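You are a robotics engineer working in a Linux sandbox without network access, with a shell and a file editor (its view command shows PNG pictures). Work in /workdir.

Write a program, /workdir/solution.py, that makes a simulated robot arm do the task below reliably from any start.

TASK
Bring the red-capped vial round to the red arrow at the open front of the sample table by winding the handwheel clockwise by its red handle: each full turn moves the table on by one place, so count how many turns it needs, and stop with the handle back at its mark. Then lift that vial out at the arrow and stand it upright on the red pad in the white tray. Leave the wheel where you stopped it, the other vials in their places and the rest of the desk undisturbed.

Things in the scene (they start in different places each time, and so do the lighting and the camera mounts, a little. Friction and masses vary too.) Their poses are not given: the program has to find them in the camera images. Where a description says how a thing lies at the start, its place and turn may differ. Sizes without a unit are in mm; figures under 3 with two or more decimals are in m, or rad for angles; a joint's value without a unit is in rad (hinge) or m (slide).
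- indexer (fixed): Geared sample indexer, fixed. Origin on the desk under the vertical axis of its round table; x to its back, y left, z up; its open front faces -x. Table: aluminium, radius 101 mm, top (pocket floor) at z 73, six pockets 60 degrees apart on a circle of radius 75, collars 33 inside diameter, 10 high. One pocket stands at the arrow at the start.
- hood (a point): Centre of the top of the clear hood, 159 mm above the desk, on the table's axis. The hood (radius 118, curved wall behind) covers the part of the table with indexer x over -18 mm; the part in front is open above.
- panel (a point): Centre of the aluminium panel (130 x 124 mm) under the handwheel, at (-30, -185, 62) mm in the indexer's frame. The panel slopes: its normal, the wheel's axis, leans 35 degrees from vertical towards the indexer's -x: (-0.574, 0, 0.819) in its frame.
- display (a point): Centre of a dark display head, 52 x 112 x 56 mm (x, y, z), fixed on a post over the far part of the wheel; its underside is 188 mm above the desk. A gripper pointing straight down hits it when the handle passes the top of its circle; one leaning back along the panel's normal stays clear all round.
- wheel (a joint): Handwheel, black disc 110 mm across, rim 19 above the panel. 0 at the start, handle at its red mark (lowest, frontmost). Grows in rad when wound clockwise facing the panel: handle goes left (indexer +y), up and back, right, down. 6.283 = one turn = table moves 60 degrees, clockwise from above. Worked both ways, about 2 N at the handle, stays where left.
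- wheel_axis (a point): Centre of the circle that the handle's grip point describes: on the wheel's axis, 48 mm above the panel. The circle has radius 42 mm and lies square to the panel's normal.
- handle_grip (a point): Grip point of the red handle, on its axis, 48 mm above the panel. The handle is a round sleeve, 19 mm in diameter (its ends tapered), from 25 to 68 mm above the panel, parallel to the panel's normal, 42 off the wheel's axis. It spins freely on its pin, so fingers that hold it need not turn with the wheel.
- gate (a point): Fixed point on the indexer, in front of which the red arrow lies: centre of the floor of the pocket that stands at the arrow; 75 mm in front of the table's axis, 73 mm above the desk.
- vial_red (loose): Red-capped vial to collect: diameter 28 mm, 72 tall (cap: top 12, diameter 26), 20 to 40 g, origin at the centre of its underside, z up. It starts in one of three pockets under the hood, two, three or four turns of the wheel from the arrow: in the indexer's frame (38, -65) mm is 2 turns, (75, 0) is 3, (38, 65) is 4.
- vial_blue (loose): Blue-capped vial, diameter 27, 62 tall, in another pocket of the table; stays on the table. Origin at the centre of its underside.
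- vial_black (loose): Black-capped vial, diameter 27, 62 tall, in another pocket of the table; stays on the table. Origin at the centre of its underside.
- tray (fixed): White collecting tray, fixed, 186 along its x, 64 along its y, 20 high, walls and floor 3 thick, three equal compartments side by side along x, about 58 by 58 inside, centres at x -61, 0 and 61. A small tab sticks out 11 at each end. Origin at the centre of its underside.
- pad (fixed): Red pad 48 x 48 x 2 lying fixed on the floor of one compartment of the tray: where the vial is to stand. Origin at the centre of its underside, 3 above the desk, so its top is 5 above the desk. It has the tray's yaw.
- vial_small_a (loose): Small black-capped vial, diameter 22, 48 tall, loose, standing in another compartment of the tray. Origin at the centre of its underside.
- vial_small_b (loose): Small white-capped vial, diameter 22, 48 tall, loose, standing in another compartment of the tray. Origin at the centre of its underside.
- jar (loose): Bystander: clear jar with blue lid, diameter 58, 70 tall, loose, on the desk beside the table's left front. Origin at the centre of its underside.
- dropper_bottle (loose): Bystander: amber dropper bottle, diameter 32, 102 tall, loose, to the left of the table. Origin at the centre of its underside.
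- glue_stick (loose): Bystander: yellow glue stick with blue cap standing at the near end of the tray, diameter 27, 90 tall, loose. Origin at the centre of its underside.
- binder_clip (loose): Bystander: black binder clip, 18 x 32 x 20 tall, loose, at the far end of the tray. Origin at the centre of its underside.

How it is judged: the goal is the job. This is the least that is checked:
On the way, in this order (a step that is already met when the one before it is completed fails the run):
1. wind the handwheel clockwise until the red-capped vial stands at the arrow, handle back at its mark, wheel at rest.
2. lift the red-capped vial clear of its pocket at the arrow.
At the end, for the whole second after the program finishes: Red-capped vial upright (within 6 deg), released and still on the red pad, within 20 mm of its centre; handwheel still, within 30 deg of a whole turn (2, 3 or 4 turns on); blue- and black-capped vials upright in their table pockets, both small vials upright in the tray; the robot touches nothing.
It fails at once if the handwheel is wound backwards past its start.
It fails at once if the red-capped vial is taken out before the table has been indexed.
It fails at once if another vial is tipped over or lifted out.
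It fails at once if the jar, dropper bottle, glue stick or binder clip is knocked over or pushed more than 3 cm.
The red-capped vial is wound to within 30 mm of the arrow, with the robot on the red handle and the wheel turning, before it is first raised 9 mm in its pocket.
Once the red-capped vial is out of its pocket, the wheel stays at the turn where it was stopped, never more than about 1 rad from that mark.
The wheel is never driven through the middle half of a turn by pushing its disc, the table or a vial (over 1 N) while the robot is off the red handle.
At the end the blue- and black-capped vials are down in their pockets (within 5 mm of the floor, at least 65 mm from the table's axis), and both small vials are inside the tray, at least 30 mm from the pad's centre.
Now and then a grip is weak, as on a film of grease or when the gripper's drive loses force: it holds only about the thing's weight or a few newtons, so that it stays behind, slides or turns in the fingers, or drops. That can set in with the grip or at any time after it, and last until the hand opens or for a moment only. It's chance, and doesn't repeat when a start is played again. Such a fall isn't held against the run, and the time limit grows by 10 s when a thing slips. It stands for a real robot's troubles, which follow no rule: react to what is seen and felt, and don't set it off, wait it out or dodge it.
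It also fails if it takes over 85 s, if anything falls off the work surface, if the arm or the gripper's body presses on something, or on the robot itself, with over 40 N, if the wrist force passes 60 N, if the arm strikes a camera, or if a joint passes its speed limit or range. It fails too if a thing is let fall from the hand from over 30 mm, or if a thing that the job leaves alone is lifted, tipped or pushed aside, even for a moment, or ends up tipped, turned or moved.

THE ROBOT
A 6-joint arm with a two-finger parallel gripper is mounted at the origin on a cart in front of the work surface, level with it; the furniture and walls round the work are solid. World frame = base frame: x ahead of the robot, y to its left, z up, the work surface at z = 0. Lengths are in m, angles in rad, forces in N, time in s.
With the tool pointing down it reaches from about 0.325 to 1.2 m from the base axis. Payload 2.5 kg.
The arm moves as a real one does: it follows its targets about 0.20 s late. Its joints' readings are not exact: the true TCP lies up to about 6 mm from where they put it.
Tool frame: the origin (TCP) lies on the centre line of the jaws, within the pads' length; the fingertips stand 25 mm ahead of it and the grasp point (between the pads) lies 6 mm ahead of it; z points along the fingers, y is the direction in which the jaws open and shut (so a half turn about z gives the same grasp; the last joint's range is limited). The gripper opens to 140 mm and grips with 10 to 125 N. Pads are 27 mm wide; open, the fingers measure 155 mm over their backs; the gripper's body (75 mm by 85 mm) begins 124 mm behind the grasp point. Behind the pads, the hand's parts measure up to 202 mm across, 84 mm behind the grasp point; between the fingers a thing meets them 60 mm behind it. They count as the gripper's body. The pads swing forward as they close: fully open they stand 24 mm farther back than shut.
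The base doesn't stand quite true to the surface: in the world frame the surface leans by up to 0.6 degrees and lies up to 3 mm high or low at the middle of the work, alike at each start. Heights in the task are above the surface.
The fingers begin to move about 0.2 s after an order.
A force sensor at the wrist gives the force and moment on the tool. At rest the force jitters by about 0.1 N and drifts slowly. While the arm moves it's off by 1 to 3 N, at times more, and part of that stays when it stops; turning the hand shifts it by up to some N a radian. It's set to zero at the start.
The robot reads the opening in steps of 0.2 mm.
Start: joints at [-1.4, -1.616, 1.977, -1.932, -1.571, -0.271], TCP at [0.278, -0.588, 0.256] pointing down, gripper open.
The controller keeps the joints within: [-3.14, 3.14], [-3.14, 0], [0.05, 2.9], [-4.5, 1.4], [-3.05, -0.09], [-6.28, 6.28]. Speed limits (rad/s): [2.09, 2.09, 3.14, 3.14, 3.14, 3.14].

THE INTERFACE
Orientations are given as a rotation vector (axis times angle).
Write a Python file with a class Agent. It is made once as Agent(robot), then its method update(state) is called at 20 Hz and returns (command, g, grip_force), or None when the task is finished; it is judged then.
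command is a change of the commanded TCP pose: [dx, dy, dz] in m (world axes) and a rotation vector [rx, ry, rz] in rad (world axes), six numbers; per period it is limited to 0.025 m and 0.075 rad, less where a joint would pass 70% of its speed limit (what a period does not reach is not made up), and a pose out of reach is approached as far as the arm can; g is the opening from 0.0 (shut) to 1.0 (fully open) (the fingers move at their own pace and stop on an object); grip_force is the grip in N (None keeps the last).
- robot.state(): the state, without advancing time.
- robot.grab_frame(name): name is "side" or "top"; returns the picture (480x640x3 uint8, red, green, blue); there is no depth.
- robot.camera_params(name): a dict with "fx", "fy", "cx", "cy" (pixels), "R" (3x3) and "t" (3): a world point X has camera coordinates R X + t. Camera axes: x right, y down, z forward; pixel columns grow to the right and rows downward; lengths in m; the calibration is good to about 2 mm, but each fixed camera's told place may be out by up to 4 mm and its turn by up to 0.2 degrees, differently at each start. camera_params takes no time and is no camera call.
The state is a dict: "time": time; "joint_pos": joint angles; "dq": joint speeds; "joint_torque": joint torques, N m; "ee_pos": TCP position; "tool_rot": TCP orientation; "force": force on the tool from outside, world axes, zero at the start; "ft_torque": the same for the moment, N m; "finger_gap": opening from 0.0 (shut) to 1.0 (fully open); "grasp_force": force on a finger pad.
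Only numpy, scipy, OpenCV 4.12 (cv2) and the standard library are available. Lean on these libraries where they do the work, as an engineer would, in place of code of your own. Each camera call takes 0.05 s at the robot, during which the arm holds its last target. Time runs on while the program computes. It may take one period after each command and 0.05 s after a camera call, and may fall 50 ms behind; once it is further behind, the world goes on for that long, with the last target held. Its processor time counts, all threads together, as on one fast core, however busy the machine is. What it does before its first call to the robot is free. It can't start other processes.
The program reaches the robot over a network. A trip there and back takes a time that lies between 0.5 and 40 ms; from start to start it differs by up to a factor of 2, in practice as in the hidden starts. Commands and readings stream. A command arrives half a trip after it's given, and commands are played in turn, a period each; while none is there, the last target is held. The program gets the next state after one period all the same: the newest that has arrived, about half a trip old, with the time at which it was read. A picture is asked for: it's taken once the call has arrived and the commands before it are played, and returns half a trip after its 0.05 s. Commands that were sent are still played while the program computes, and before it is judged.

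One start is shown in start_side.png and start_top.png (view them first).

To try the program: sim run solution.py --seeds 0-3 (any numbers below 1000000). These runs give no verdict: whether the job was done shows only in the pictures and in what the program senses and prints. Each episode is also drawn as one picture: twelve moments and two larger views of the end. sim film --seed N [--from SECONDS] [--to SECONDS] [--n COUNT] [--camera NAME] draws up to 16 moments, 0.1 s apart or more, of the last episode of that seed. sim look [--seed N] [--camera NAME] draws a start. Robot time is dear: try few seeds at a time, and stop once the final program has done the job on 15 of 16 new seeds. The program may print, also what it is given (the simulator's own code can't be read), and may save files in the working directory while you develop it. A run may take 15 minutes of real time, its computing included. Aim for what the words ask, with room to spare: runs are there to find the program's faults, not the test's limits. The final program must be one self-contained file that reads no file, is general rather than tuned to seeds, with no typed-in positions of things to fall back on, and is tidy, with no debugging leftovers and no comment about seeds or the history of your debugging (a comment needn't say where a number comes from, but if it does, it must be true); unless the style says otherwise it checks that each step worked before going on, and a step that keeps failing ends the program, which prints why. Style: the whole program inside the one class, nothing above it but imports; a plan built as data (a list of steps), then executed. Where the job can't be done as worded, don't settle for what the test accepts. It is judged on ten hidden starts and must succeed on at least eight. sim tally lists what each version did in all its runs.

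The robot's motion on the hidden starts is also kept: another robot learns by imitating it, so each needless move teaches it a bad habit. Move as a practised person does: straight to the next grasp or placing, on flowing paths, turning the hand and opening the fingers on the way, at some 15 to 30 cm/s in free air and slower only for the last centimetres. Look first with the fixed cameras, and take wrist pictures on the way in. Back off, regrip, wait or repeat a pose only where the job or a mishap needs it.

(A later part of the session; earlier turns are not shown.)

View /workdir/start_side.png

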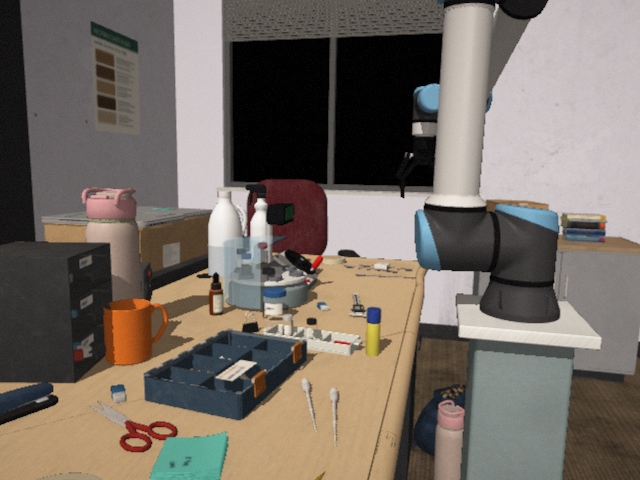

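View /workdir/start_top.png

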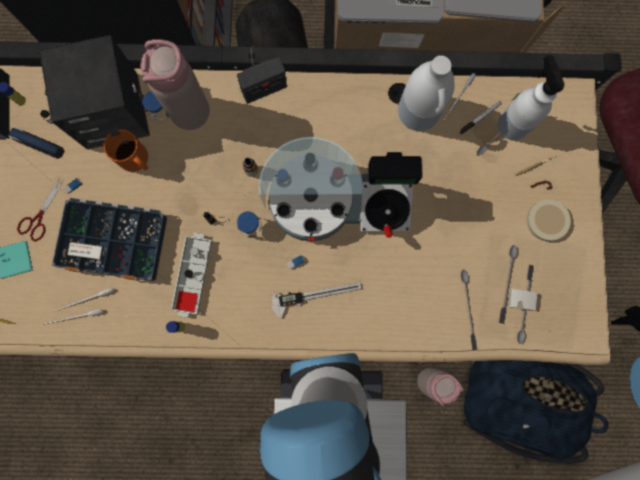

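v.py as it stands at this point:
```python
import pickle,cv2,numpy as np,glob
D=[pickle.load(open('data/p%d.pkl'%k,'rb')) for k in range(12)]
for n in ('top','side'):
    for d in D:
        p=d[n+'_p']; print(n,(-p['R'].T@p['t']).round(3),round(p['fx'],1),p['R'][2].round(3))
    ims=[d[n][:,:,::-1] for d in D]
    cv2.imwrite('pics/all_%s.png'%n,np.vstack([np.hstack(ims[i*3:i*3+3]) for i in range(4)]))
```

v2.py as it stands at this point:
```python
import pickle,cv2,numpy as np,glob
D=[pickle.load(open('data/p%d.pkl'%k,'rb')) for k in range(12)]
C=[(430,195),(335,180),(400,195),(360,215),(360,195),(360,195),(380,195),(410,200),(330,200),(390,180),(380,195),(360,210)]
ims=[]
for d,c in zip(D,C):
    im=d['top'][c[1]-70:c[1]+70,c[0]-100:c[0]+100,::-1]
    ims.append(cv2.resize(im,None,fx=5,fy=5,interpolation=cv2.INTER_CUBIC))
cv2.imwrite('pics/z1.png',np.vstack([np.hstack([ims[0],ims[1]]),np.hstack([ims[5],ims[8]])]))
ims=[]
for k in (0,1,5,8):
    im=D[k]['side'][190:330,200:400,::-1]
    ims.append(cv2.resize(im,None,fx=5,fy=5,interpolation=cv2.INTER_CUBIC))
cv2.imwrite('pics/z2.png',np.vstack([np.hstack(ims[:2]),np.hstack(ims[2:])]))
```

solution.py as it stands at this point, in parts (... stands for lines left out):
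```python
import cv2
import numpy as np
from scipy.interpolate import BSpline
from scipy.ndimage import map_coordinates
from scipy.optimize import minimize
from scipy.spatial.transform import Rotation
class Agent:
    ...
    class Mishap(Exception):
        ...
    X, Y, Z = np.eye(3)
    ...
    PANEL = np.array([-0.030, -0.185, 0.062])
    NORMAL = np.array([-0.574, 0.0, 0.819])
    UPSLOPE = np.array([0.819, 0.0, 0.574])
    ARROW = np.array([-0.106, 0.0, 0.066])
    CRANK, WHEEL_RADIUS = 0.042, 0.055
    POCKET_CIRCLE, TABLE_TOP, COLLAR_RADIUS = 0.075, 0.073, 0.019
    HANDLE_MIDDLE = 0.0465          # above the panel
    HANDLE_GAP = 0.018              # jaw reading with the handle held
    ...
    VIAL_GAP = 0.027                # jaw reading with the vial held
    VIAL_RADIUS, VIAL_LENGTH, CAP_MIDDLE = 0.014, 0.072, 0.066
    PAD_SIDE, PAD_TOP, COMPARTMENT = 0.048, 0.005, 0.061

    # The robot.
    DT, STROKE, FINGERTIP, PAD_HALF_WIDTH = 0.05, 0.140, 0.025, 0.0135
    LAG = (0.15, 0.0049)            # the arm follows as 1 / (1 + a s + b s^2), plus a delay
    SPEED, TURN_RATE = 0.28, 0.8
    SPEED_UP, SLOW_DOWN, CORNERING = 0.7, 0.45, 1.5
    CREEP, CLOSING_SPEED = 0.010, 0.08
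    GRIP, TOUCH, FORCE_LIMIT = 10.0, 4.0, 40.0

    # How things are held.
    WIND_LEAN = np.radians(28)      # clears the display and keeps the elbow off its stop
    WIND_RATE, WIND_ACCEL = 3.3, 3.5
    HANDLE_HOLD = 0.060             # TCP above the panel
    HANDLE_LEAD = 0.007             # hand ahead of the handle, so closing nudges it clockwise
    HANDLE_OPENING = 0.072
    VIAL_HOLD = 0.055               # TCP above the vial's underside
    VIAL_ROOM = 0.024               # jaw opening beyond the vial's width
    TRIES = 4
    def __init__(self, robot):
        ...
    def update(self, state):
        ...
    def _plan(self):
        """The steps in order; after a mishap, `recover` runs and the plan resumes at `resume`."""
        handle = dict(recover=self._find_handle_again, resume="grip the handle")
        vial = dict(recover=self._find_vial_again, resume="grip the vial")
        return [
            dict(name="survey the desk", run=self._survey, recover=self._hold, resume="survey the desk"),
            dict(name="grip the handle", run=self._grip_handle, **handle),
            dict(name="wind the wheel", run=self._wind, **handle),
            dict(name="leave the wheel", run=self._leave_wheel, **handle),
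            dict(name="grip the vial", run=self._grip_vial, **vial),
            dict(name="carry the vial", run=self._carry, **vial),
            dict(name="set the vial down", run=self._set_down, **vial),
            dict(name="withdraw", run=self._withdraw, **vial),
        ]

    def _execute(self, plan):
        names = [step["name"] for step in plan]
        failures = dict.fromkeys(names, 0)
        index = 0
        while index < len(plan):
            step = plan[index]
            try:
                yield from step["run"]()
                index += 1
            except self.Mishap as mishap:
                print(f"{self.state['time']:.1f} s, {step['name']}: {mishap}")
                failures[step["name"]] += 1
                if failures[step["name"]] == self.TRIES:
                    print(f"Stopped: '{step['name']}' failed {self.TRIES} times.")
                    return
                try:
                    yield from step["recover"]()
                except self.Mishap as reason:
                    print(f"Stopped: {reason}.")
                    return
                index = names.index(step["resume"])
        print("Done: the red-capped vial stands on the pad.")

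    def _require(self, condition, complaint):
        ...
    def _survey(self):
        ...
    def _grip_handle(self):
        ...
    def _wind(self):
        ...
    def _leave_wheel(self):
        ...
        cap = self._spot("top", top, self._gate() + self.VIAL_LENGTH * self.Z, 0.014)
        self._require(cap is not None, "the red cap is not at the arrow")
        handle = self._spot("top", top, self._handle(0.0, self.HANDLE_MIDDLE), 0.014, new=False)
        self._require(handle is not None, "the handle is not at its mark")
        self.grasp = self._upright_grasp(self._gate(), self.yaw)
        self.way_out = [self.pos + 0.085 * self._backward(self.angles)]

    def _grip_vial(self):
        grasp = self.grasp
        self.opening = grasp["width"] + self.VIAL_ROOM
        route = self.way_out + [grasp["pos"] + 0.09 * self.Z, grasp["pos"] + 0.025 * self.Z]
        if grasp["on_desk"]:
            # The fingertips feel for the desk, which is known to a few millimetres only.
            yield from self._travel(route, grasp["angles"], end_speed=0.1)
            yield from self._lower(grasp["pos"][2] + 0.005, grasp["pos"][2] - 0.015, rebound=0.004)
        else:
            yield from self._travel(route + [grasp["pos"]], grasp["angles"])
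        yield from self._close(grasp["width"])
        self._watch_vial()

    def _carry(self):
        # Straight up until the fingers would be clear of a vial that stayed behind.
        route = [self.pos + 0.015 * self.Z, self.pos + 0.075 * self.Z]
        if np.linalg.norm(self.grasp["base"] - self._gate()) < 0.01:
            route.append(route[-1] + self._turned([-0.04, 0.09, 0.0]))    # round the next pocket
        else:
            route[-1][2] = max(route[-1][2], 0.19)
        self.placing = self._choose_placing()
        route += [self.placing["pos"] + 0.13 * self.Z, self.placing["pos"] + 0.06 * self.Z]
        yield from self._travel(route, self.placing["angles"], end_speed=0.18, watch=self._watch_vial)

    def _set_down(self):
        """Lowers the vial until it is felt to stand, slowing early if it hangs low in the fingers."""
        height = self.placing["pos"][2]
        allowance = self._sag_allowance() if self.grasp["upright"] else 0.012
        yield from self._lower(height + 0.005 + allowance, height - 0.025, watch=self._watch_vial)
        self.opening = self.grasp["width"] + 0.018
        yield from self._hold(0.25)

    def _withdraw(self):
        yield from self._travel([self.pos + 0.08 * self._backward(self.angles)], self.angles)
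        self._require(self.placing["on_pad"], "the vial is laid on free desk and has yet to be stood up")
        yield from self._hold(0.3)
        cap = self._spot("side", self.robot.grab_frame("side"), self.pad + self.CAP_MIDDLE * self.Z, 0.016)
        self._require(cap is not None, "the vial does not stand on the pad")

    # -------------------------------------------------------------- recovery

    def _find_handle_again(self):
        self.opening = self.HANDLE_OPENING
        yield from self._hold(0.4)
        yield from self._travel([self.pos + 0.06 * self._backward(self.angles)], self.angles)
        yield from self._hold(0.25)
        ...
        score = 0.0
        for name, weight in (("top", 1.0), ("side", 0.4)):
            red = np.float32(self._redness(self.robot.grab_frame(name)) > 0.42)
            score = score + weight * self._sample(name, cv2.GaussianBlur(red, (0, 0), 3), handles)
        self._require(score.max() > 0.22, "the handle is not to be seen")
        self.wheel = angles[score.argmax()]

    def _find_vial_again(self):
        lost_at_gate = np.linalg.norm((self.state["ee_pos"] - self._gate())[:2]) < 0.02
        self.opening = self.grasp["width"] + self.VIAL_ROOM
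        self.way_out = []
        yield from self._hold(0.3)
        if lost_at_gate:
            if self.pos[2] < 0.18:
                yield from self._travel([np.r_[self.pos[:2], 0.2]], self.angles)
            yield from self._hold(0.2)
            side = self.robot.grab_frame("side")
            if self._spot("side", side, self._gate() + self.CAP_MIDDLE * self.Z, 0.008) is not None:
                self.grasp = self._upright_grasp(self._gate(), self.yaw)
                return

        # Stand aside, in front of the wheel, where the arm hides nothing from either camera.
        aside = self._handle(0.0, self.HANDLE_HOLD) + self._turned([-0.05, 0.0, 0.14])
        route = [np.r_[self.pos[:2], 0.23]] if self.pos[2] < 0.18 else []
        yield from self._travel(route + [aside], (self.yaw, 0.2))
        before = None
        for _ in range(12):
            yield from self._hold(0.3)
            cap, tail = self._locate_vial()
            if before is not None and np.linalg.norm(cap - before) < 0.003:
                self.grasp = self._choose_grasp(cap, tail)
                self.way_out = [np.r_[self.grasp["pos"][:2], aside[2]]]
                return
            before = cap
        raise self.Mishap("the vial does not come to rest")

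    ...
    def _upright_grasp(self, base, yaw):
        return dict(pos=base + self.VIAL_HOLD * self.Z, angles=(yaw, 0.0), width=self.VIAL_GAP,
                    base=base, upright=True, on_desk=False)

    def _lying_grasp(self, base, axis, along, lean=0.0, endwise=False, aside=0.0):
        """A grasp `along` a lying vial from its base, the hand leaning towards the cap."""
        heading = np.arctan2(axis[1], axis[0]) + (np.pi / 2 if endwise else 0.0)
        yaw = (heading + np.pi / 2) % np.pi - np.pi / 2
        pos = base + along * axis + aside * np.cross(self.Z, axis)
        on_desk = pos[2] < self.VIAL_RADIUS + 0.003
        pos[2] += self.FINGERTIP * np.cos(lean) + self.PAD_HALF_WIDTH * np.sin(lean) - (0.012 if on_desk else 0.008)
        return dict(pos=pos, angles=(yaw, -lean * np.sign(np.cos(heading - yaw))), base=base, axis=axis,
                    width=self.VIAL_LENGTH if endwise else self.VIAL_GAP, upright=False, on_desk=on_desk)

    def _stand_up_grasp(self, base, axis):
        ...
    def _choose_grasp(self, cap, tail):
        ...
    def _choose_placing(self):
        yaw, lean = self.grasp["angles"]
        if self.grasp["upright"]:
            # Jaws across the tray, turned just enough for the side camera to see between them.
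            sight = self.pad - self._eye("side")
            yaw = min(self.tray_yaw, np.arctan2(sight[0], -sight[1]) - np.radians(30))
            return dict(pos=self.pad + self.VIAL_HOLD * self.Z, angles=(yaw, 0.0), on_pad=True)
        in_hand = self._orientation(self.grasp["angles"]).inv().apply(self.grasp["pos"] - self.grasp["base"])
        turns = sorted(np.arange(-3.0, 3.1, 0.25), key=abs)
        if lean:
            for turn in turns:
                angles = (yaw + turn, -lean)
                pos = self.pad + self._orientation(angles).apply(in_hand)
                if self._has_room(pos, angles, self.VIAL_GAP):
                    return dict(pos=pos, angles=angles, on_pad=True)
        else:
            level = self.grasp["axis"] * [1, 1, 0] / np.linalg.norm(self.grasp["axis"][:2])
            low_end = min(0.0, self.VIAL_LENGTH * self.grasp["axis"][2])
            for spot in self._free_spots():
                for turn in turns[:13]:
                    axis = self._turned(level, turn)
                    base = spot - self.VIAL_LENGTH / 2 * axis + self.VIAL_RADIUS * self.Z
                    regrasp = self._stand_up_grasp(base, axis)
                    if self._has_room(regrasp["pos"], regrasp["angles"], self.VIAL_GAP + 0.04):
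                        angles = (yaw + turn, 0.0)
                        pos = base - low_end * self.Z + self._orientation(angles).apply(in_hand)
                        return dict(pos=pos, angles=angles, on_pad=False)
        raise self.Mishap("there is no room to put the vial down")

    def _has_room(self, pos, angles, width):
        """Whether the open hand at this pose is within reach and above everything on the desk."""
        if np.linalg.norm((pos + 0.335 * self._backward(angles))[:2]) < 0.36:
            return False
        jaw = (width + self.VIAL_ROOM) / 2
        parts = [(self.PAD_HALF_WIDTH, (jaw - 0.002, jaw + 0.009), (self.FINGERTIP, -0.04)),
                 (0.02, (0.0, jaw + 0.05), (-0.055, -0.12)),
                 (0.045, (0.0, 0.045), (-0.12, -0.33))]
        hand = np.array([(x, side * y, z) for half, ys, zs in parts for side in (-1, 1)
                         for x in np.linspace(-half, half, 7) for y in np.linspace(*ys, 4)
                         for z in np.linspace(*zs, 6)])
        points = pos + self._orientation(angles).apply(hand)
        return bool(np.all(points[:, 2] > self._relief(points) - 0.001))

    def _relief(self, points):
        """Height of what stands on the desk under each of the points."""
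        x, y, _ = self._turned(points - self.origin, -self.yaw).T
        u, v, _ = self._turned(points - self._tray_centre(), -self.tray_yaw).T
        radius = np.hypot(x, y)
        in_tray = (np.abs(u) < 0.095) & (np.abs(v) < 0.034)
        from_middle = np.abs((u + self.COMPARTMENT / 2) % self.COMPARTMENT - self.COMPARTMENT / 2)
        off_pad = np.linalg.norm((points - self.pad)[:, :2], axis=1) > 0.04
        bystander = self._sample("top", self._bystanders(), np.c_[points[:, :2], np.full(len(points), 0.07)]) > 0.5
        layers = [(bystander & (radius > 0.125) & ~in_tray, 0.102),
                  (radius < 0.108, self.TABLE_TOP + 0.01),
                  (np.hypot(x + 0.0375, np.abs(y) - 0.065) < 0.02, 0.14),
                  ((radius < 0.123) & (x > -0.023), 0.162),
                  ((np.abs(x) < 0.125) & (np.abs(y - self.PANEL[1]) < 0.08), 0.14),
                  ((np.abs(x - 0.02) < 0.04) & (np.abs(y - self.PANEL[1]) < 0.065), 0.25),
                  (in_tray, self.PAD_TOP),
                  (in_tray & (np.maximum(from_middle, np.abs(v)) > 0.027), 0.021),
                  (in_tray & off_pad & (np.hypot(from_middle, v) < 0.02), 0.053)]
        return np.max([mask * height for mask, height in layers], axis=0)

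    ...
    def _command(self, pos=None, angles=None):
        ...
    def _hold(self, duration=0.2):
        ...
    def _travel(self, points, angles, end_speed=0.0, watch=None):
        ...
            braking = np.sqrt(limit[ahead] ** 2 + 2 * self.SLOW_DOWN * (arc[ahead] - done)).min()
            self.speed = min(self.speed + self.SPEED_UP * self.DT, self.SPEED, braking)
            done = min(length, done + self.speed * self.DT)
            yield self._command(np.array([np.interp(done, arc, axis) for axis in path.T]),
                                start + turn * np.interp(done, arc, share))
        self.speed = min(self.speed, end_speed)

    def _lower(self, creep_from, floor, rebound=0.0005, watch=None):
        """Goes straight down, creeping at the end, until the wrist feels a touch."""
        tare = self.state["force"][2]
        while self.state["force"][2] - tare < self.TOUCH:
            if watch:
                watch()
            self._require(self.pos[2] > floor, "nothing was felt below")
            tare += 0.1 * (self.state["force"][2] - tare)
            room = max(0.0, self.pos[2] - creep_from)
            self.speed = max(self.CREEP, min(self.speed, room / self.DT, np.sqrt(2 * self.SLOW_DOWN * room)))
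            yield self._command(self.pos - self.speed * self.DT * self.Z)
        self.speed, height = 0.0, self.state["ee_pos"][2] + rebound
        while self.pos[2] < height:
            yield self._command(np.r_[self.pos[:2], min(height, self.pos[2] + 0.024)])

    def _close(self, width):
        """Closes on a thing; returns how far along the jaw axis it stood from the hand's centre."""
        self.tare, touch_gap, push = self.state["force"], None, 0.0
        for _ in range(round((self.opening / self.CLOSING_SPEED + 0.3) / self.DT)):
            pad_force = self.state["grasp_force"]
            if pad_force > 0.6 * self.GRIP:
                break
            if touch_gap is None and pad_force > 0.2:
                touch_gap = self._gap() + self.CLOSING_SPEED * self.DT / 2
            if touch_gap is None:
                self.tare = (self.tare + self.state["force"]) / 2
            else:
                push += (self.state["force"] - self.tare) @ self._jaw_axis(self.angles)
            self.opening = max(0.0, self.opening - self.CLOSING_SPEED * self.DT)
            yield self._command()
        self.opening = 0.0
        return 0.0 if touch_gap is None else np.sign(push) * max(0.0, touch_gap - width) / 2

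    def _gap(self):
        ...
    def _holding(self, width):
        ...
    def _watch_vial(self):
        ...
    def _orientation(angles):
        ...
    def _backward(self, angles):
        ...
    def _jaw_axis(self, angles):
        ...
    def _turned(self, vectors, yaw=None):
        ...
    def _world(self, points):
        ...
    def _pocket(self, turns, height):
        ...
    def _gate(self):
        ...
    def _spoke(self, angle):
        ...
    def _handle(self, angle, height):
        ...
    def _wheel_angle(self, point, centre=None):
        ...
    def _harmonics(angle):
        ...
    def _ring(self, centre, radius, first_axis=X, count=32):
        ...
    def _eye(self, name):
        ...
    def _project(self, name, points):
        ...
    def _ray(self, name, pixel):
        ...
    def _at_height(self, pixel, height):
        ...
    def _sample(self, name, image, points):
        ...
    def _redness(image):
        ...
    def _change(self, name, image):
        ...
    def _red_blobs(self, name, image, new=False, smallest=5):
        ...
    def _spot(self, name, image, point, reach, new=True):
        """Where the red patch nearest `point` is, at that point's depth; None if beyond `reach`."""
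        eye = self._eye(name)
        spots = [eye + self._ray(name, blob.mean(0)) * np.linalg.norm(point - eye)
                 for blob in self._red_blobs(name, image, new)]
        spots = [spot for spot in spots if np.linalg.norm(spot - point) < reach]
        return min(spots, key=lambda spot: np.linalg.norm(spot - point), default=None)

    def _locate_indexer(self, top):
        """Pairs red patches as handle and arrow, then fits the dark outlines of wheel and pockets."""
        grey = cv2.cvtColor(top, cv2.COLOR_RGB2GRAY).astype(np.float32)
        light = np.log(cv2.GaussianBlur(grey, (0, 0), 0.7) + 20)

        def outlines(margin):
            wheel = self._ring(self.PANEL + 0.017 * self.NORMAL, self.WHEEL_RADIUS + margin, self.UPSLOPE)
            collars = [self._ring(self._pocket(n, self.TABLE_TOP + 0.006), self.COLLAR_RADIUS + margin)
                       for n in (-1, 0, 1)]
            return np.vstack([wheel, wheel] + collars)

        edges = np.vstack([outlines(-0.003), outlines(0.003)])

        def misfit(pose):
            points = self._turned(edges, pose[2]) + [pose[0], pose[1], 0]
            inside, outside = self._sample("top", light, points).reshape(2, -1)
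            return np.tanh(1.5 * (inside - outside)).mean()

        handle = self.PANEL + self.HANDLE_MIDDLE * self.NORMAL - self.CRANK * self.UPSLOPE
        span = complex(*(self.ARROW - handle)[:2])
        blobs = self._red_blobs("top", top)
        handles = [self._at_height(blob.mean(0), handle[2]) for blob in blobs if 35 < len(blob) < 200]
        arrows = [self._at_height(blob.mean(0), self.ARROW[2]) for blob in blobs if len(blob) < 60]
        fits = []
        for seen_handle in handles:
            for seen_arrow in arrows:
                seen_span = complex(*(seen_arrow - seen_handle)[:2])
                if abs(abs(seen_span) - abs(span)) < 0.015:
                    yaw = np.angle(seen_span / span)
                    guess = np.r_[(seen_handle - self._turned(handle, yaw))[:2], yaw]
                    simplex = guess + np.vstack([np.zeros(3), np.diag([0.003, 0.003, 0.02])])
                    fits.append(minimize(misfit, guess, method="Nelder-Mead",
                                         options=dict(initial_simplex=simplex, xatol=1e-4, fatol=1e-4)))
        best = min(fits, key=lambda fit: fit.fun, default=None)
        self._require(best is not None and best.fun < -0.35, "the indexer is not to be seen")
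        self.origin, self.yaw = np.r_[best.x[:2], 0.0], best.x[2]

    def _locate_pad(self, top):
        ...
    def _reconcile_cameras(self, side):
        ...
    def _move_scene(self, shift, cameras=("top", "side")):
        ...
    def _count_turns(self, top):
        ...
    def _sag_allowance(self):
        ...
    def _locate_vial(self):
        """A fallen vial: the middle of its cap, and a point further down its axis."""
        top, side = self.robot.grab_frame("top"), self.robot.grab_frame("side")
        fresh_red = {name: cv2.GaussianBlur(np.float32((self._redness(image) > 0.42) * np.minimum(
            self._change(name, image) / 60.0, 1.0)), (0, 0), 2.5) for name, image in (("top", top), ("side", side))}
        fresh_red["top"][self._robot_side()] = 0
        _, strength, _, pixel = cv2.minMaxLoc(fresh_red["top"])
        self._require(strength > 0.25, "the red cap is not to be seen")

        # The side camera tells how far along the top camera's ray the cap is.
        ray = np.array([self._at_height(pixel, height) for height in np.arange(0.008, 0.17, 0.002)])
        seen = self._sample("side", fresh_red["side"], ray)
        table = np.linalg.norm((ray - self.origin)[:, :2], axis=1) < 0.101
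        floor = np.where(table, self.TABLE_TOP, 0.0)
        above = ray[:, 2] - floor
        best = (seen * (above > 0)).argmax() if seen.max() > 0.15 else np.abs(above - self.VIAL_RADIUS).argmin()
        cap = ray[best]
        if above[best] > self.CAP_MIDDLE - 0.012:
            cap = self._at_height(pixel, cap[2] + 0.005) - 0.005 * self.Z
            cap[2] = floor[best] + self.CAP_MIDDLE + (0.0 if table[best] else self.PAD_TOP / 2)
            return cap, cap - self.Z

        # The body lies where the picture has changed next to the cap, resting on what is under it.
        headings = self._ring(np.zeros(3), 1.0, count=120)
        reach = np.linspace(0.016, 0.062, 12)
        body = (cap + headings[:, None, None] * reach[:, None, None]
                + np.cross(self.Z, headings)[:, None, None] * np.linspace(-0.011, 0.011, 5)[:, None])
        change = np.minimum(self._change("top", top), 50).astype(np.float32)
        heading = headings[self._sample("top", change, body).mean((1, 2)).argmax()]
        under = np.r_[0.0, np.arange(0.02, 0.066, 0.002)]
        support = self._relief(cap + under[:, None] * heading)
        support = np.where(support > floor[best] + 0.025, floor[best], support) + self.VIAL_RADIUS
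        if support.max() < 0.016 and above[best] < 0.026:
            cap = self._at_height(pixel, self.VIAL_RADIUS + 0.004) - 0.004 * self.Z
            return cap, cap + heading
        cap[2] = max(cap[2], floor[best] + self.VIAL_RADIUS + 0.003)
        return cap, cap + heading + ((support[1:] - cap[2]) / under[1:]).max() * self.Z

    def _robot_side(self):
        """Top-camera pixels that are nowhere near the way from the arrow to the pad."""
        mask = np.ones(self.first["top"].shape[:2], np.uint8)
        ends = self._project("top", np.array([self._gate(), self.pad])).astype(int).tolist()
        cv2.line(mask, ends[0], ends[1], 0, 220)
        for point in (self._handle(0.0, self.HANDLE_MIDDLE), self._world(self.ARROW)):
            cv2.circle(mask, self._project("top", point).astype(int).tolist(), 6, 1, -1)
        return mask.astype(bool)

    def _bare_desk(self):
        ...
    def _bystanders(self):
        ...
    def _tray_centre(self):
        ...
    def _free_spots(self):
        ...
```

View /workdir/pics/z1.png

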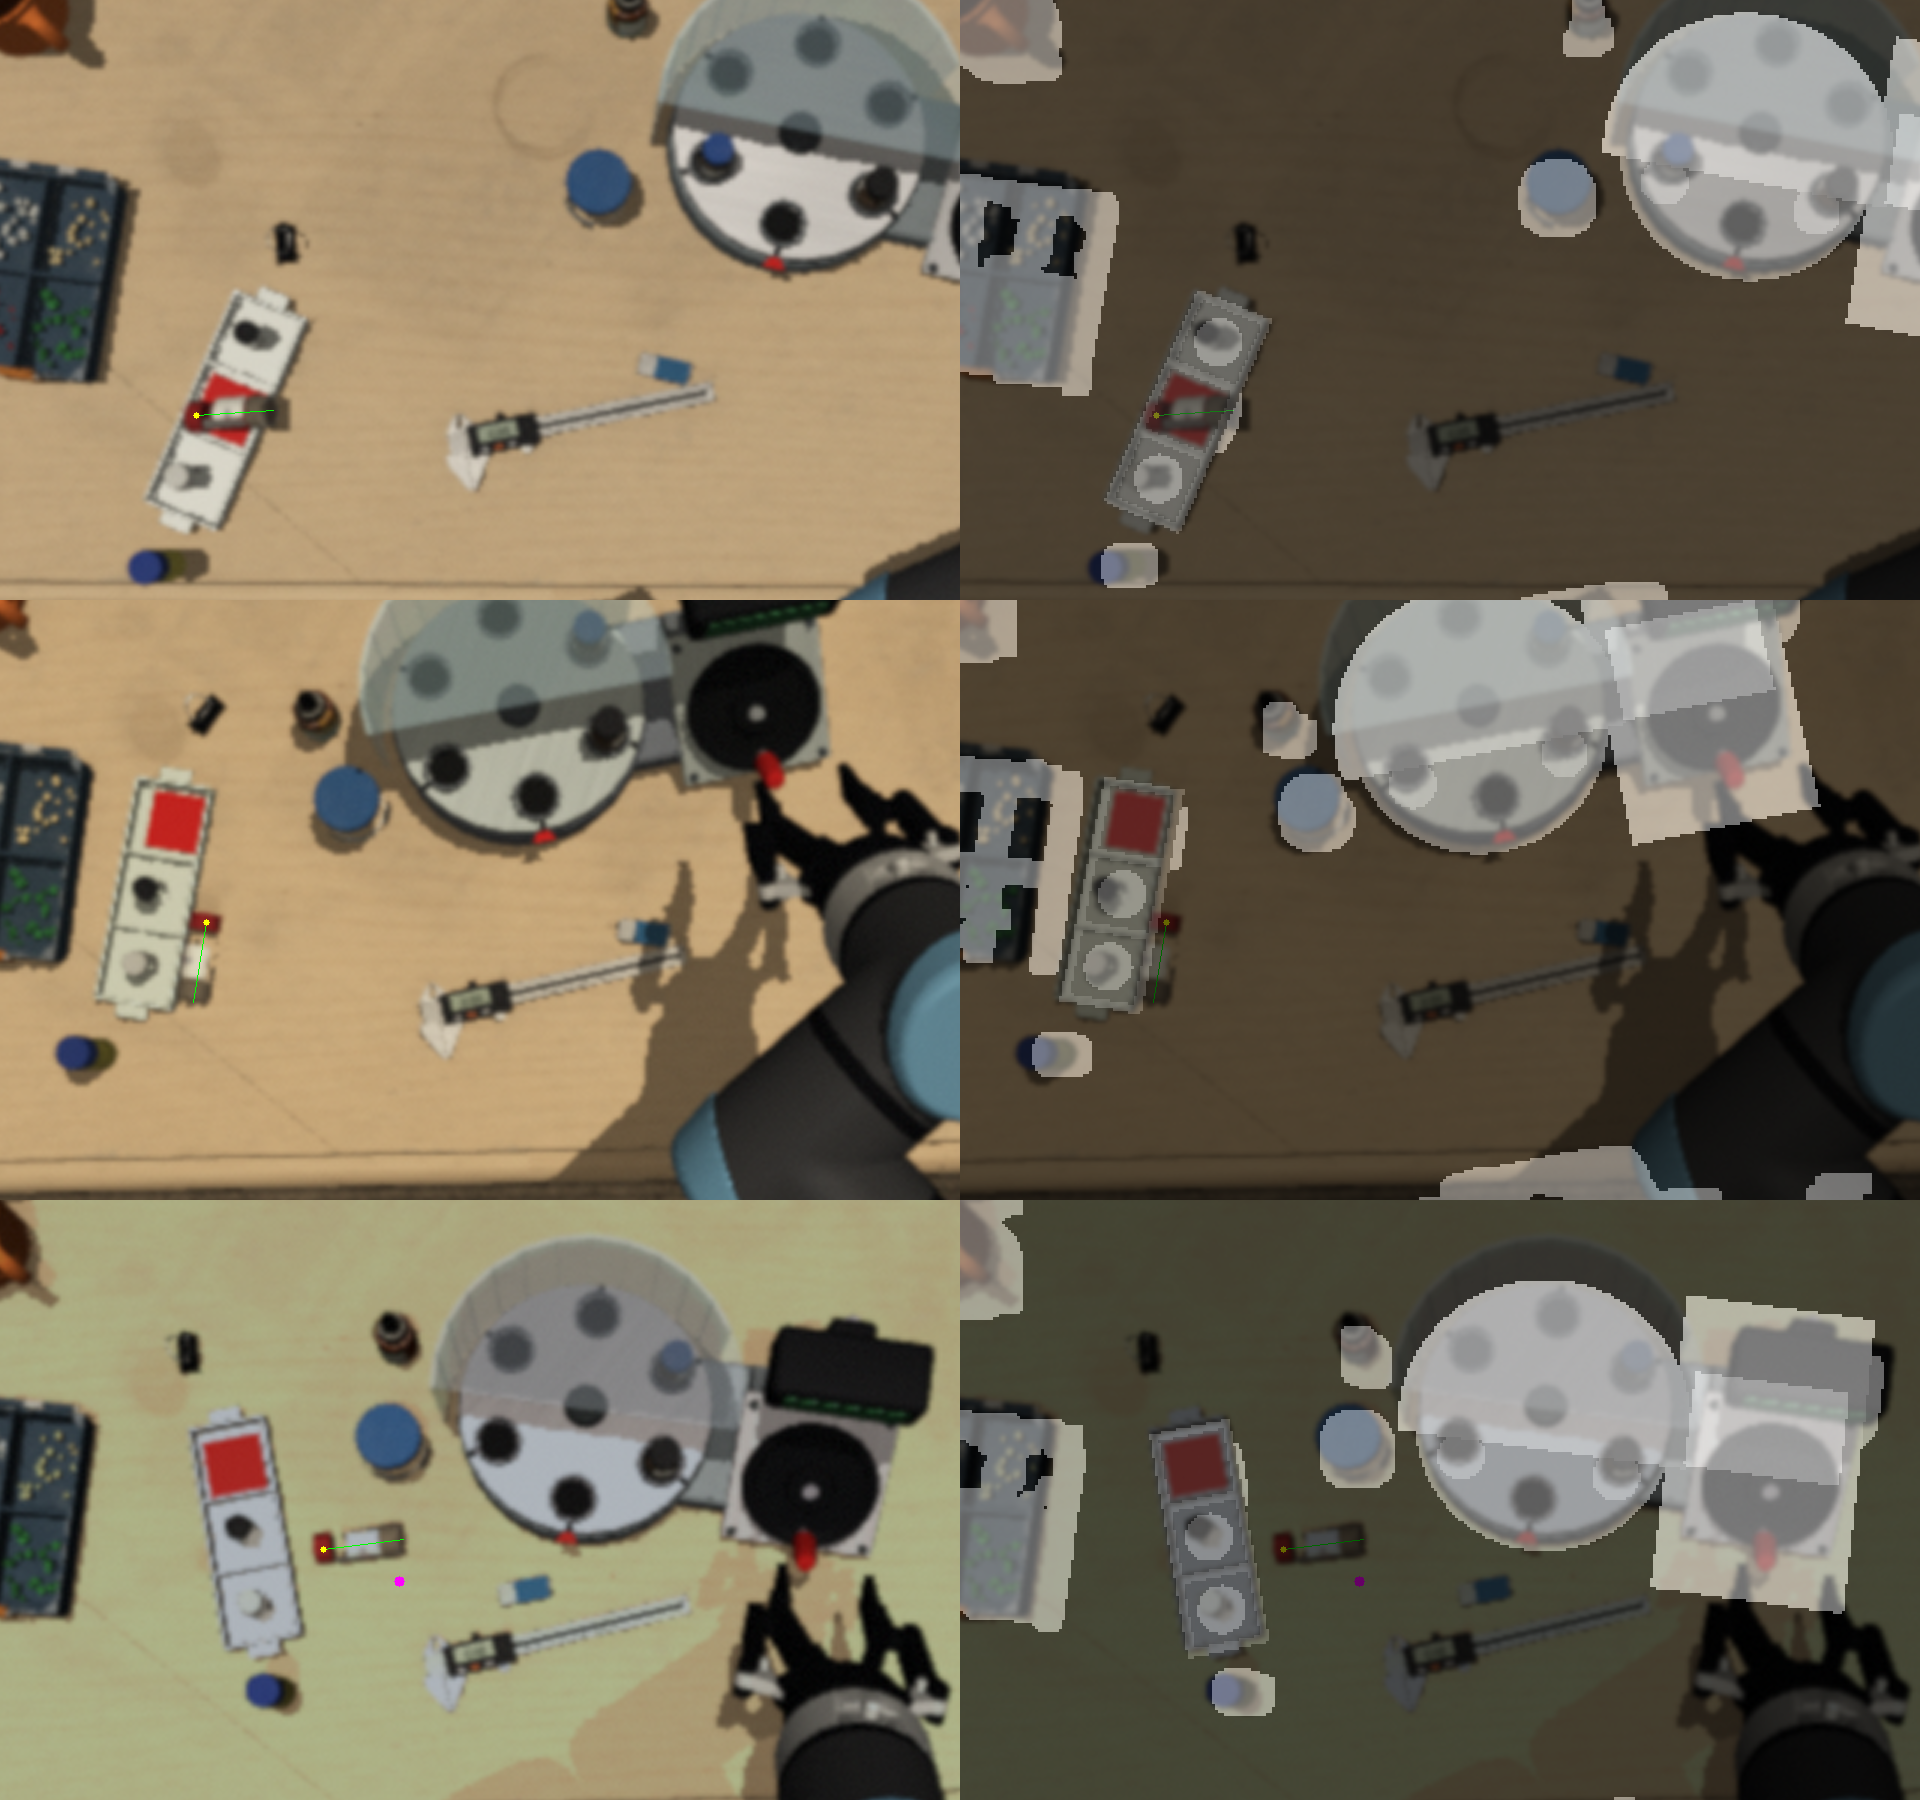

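```bash
cd /workdir; python3 - <<'E'
s=open('solution.py').read()
def between(a,b,new):
    global s
    i=s.index(a);j=s.index(b,i) if b else len(s)
    s=s[:i]+new+s[j:]
def R(a,b):
    global s
    assert a in s,a
    s=s.replace(a,b)
R('''and the plan resumes at `resume`."""''','''and the plan goes on at `resume`,
        or at the step that `recover` names."""''')
R('''            dict(name="withdraw", run=self._withdraw, **vial),
''','''            dict(name="withdraw", run=self._withdraw, **vial),
            dict(name="check the pad", run=self._check_pad, **vial),
''')
R('''                    yield from step["recover"]()
''','''                    resume = yield from step["recover"]()
''')
R('names.index(step["resume"])','names.index(resume or step["resume"])')
R("10.0, 4.0, 40.0","10.0, 4.0, 35.0")
R("    LAG = (","    PAD_SWING = 0.024               # how much farther back the pads stand when fully open\n    WRIST, NEAREST_WRIST = 0.335, 0.36    # wrist behind the TCP; its least distance from the base\n    LAG = (")
R("pos + 0.335 * self._backward(angles))[:2]) < 0.36","pos + self.WRIST * self._backward(angles))[:2]) < self.NEAREST_WRIST")
between("    def _grip_vial(self):","    def _carry(self):",'''    def _grip_vial(self):
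        pos, angles, width = (self.grasp[key] for key in ("pos", "angles", "width"))
        self.opening = width + self.VIAL_ROOM
        route = self.way_out + [pos + 0.09 * self.Z, pos + 0.03 * self.Z]
        if self.grasp["at_gate"]:
            yield from self._travel(route + [pos], angles)
        else:
            # Among other things the fingers feel their way down, as far as the desk if the vial lies on it.
            yield from self._travel(route, angles, end_speed=0.06)
            swing = self.PAD_SWING * (self.opening ** 2 - width ** 2) / self.STROKE ** 2
            floor = pos[2] - (0.025 if self.grasp["on_desk"] else 0.0)
            yield from self._lower(pos[2] + 0.02, floor, rebound=swing + 0.002)
        yield from self._close(width)
        self._watch_vial()

''')
R('if np.linalg.norm(self.grasp["base"] - self._gate()) < 0.01:','if self.grasp["at_gate"]:')
R("max(route[-1][2], 0.19)","max(route[-1][2], 0.17)")
between("        yield from self._lower(height + 0.005","    # -------------------------------------------------------------- recovery",'''        felt = yield from self._lower(height + 0.005 + allowance, height - 0.013, watch=self._watch_vial)
        self._require(felt, "the vial was not felt to touch down")
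        self.opening = self.grasp["width"] + 0.018
        yield from self._hold(0.25)

    def _withdraw(self):
        self._require(self._gap() > 0.0, "x")
        yield from self._travel([self.pos + 0.05 * self._backward(self.angles) + 0.035 * self.Z], self.angles)
        self._require(self.placing["on_pad"], "the vial now lies free but has yet to be stood up")

    def _check_pad(self):
        yield from self._hold(0.3)
        self._require(self._stands_at(self.pad, 0.016), "the vial does not stand on the pad")

'''.replace('''        self._require(self._gap() > 0.0, "x")\n''',''))
between("    def _find_vial_again(self):","        # Stand aside",'''    def _find_vial_again(self):
        over_gate, over_pad = (np.linalg.norm((self.state["ee_pos"] - place)[:2]) < 0.025
                               for place in (self._gate(), self.pad))
        self.opening = self.grasp["width"] + 0.018
        self.way_out = []
        yield from self._hold(0.3)
        if over_gate or over_pad:
            clear = (self.TABLE_TOP if over_gate else self.PAD_TOP) + self.VIAL_LENGTH + 0.055
            if self.pos[2] < clear - 0.015:
                yield from self._travel([np.r_[self.pos[:2], clear]], self.angles)
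            yield from self._hold(0.3)
            if over_pad and self._stands_at(self.pad, 0.016):
                return "check the pad"
            if over_gate and self._stands_at(self._gate(), 0.008):
                self.grasp = self._upright_grasp(self._gate(), self.yaw)
                return "grip the vial"

''')
R('''        before = None
''','''        self._map_desk()
        before = None
''')
R('''aside[2]]]
                return
''','''aside[2]]]
                return "grip the vial"
''')
R("base=base, upright=True, on_desk=False)","base=base, upright=True, on_desk=False, at_gate=np.linalg.norm(base - self._gate()) < 0.01)")
R("upright=False, on_desk=on_desk)","upright=False, on_desk=on_desk,\n                    at_gate=False)")
R("for spot in self._free_spots():","for spot in sorted(self.free_spots, key=lambda spot: np.linalg.norm(spot - self.pos))[:30]:")
R("self._tray_centre()","self.tray")
R('self._sample("top", self._bystanders(),','self._sample("top", self.bystanders,')
between("    def _lower(self","    def _close(self",'''    def _lower(self, creep_from, floor, rebound=0.0005, watch=None):
        """Goes straight down to `floor`, creeping at the end; returns whether a touch stopped it first."""
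        tare = self.state["force"][2]
        while self.state["force"][2] - tare < self.TOUCH:
            if watch:
                watch()
            if self.pos[2] <= floor:
                self.speed = 0.0
                return False
            tare += 0.1 * (self.state["force"][2] - tare)
            room = max(0.0, self.pos[2] - creep_from)
            self.speed = max(self.CREEP, min(self.speed, room / self.DT, np.sqrt(2 * self.SLOW_DOWN * room)))
            yield self._command(self.pos - self.speed * self.DT * self.Z)
        self.speed, height = 0.0, self.state["ee_pos"][2] + rebound
        while self.pos[2] < height:
            yield self._command(np.r_[self.pos[:2], min(height, self.pos[2] + 0.024)])
        return True

''')
R("    def _locate_indexer(self, top):",'''    def _stands_at(self, base, reach):
        return self._spot("side", self.robot.grab_frame("side"), base + self.CAP_MIDDLE * self.Z, reach) is not None

    def _locate_indexer(self, top):''')
R('''        fresh_red["top"][self._robot_side()] = 0
        _, strength, _, pixel = cv2.minMaxLoc(fresh_red["top"])''','''        _, strength, _, pixel = cv2.minMaxLoc(fresh_red["top"], self.search_area)''')
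between("    def _robot_side(self):",None,'''    def _map_desk(self):
        """What a fallen vial has to be fetched from among, as seen at the survey."""
        image = self.first["top"].astype(np.float32)
        red, _, blue = cv2.split(image)

        self.search_area = np.zeros(image.shape[:2], np.uint8)
        gate, pad, handle, arrow = self._project("top", np.array(
            [self._gate(), self.pad, self._handle(0.0, self.HANDLE_MIDDLE), self._world(self.ARROW)])).astype(int).tolist()
        cv2.line(self.search_area, gate, pad, 1, 260)
        cv2.circle(self.search_area, handle, 10, 0, -1)
        cv2.circle(self.search_area, arrow, 3, 0, -1)
        desk_colour = np.median(image[self.search_area > 0], axis=0)

        # Of the three places the tray can have round its pad, the whitest.
        along = self._turned(self.X, self.tray_yaw)
        centres = self.pad + np.outer([-1, 0, 1], self.COMPARTMENT * along)
        spine = centres[:, None] + np.outer(np.linspace(-0.085, 0.085, 35), along)
        self.tray = centres[self._sample("top", np.minimum(blue / (red + 10), 0.95), spine).mean(1).argmax()]

        # The tall bystanders are all blue-lidded or dark.
        mask = np.uint8((blue > 1.3 * red + 5) | (image.max(2) < 0.3 * desk_colour.max()))
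        mask = cv2.morphologyEx(mask, cv2.MORPH_CLOSE, np.ones((3, 3)))
        _, labels, stats, _ = cv2.connectedComponentsWithStats(mask)
        self.bystanders = cv2.dilate(np.float32(mask * (stats[labels, cv2.CC_STAT_AREA] > 70)), np.ones((7, 7)))

        bare = np.uint8(np.abs(image / desk_colour - 1).max(2) < 0.16) * self.search_area
        roomy = cv2.distanceTransform(bare, cv2.DIST_L2, 3)[::6, ::6] > 22
        spots = [self._at_height(pixel, 0.0) for pixel in np.argwhere(roomy)[:, ::-1] * 6]
        self.free_spots = [spot for spot in spots if np.linalg.norm(spot) > self.NEAREST_WRIST + 0.06]
''')
open('solution.py','w').write(s)
E
sed -i 's/r.k=-1$/r.k=-1;a._map_desk()/' off.py; python3 off.py keep/a8344.pkl keep/a9582.pkl keep/a3732.pkl
python3 - <<'E'
import pickle,numpy as np,cv2
from solution import Agent
ims=[]
for k in range(12):
    d=pickle.load(open('data/p%d.pkl'%k,'rb'))
    class R:
        def state(s): return d['state']
        def camera_params(s,n): return d[n+'_p']
        def grab_frame(s,n): return d[n]
    a=Agent(R());list(a._survey());a._map_desk()
    im=d['top'][:,:,::-1].copy();im[a.bystanders>0,2]=255
    for s in a.free_spots: cv2.circle(im,a._project('top',s).astype(int).tolist(),1,(0,160,0),-1)
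    box=a.tray+a._turned(np.array([[1,1,0],[1,-1,0],[-1,-1,0],[-1,1,0]])*[.093,.032,0],a.tray_yaw)+[0,0,.015]
    cv2.polylines(im,[(a._project('top',box)*16).astype(np.int32)],True,(255,0,0),1,cv2.LINE_AA,4)
    ims.append(cv2.resize(im[120:360,120:440],None,fx=2,fy=2))
cv2.imwrite('pics/z2.png',np.vstack([np.hstack(ims[i*3:i*3+3]) for i in range(4)]))
E
```

View /workdir/pics/z2.png

```text
The red-capped vial is 3 turns from the arrow.
[0.404 0.372 0.026] [-0.052  0.983 -0.177] 0.03615427017211914
{'pos': array([0.406, 0.342, 0.048]), 'angles': (np.float64(-1.5184364492350673), np.float64(0.0)), 'base': array([0.408, 0.307, 0.038]), 'axis': array([-0.052,  0.983, -0.177]), 'width': 0.027, 'upright': False, 'on_desk': np.False_, 'at_gate': False} 0.1429891586303711
{'pos': array([0.377, 0.264, 0.037]), 'angles': (np.float64(-2.0184364492350673), 0.0), 'on_pad': False} 0.17058944702148438
The red-capped vial is 2 turns from the arrow.
[0.458 0.34  0.014] [ 0.988 -0.156  0.   ] 0.03449726104736328
{'pos': array([0.428, 0.34 , 0.027]), 'angles': (np.float64(1.413716694115407), np.float64(-0.0)), 'base': array([0.393, 0.35 , 0.014]), 'axis': array([ 0.988, -0.156,  0.   ]), 'width': 0.072, 'upright': False, 'on_desk': np.True_, 'at_gate': False} 0.10905694961547852
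{'pos': array([0.421, 0.299, 0.027]), 'angles': (np.float64(-0.0862833058845931), 0.0), 'on_pad': False} 0.1950693130493164
The red-capped vial is 2 turns from the arrow.
[0.477 0.247 0.014] [-0.105  0.995  0.   ] 0.03738141059875488
{'pos': array([0.478, 0.231, 0.029]), 'angles': (np.float64(-1.466076571675237), np.float64(0.7853981633974483)), 'base': array([0.483, 0.181, 0.014]), 'axis': array([-0.105,  0.995,  0.   ]), 'width': 0.027, 'upright': False, 'on_desk': np.True_, 'at_gate': False} 0.06299901008605957
{'pos': array([0.552, 0.305, 0.055]), 'angles': (np.float64(-1.466076571675237), np.float64(-0.7853981633974483)), 'on_pad': True} 0.0720677375793457
The red-capped vial is 3 turns from the arrow.
The red-capped vial is 2 turns from the arrow.
The red-capped vial is 3 turns from the arrow.
The red-capped vial is 2 turns from the arrow.
The red-capped vial is 4 turns from the arrow.
The red-capped vial is 3 turns from the arrow.
The red-capped vial is 3 turns from the arrow.
The red-capped vial is 3 turns from the arrow.
The red-capped vial is 3 turns from the arrow.
The red-capped vial is 2 turns from the arrow.
The red-capped vial is 3 turns from the arrow.
The red-capped vial is 4 turns from the arrow.
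```

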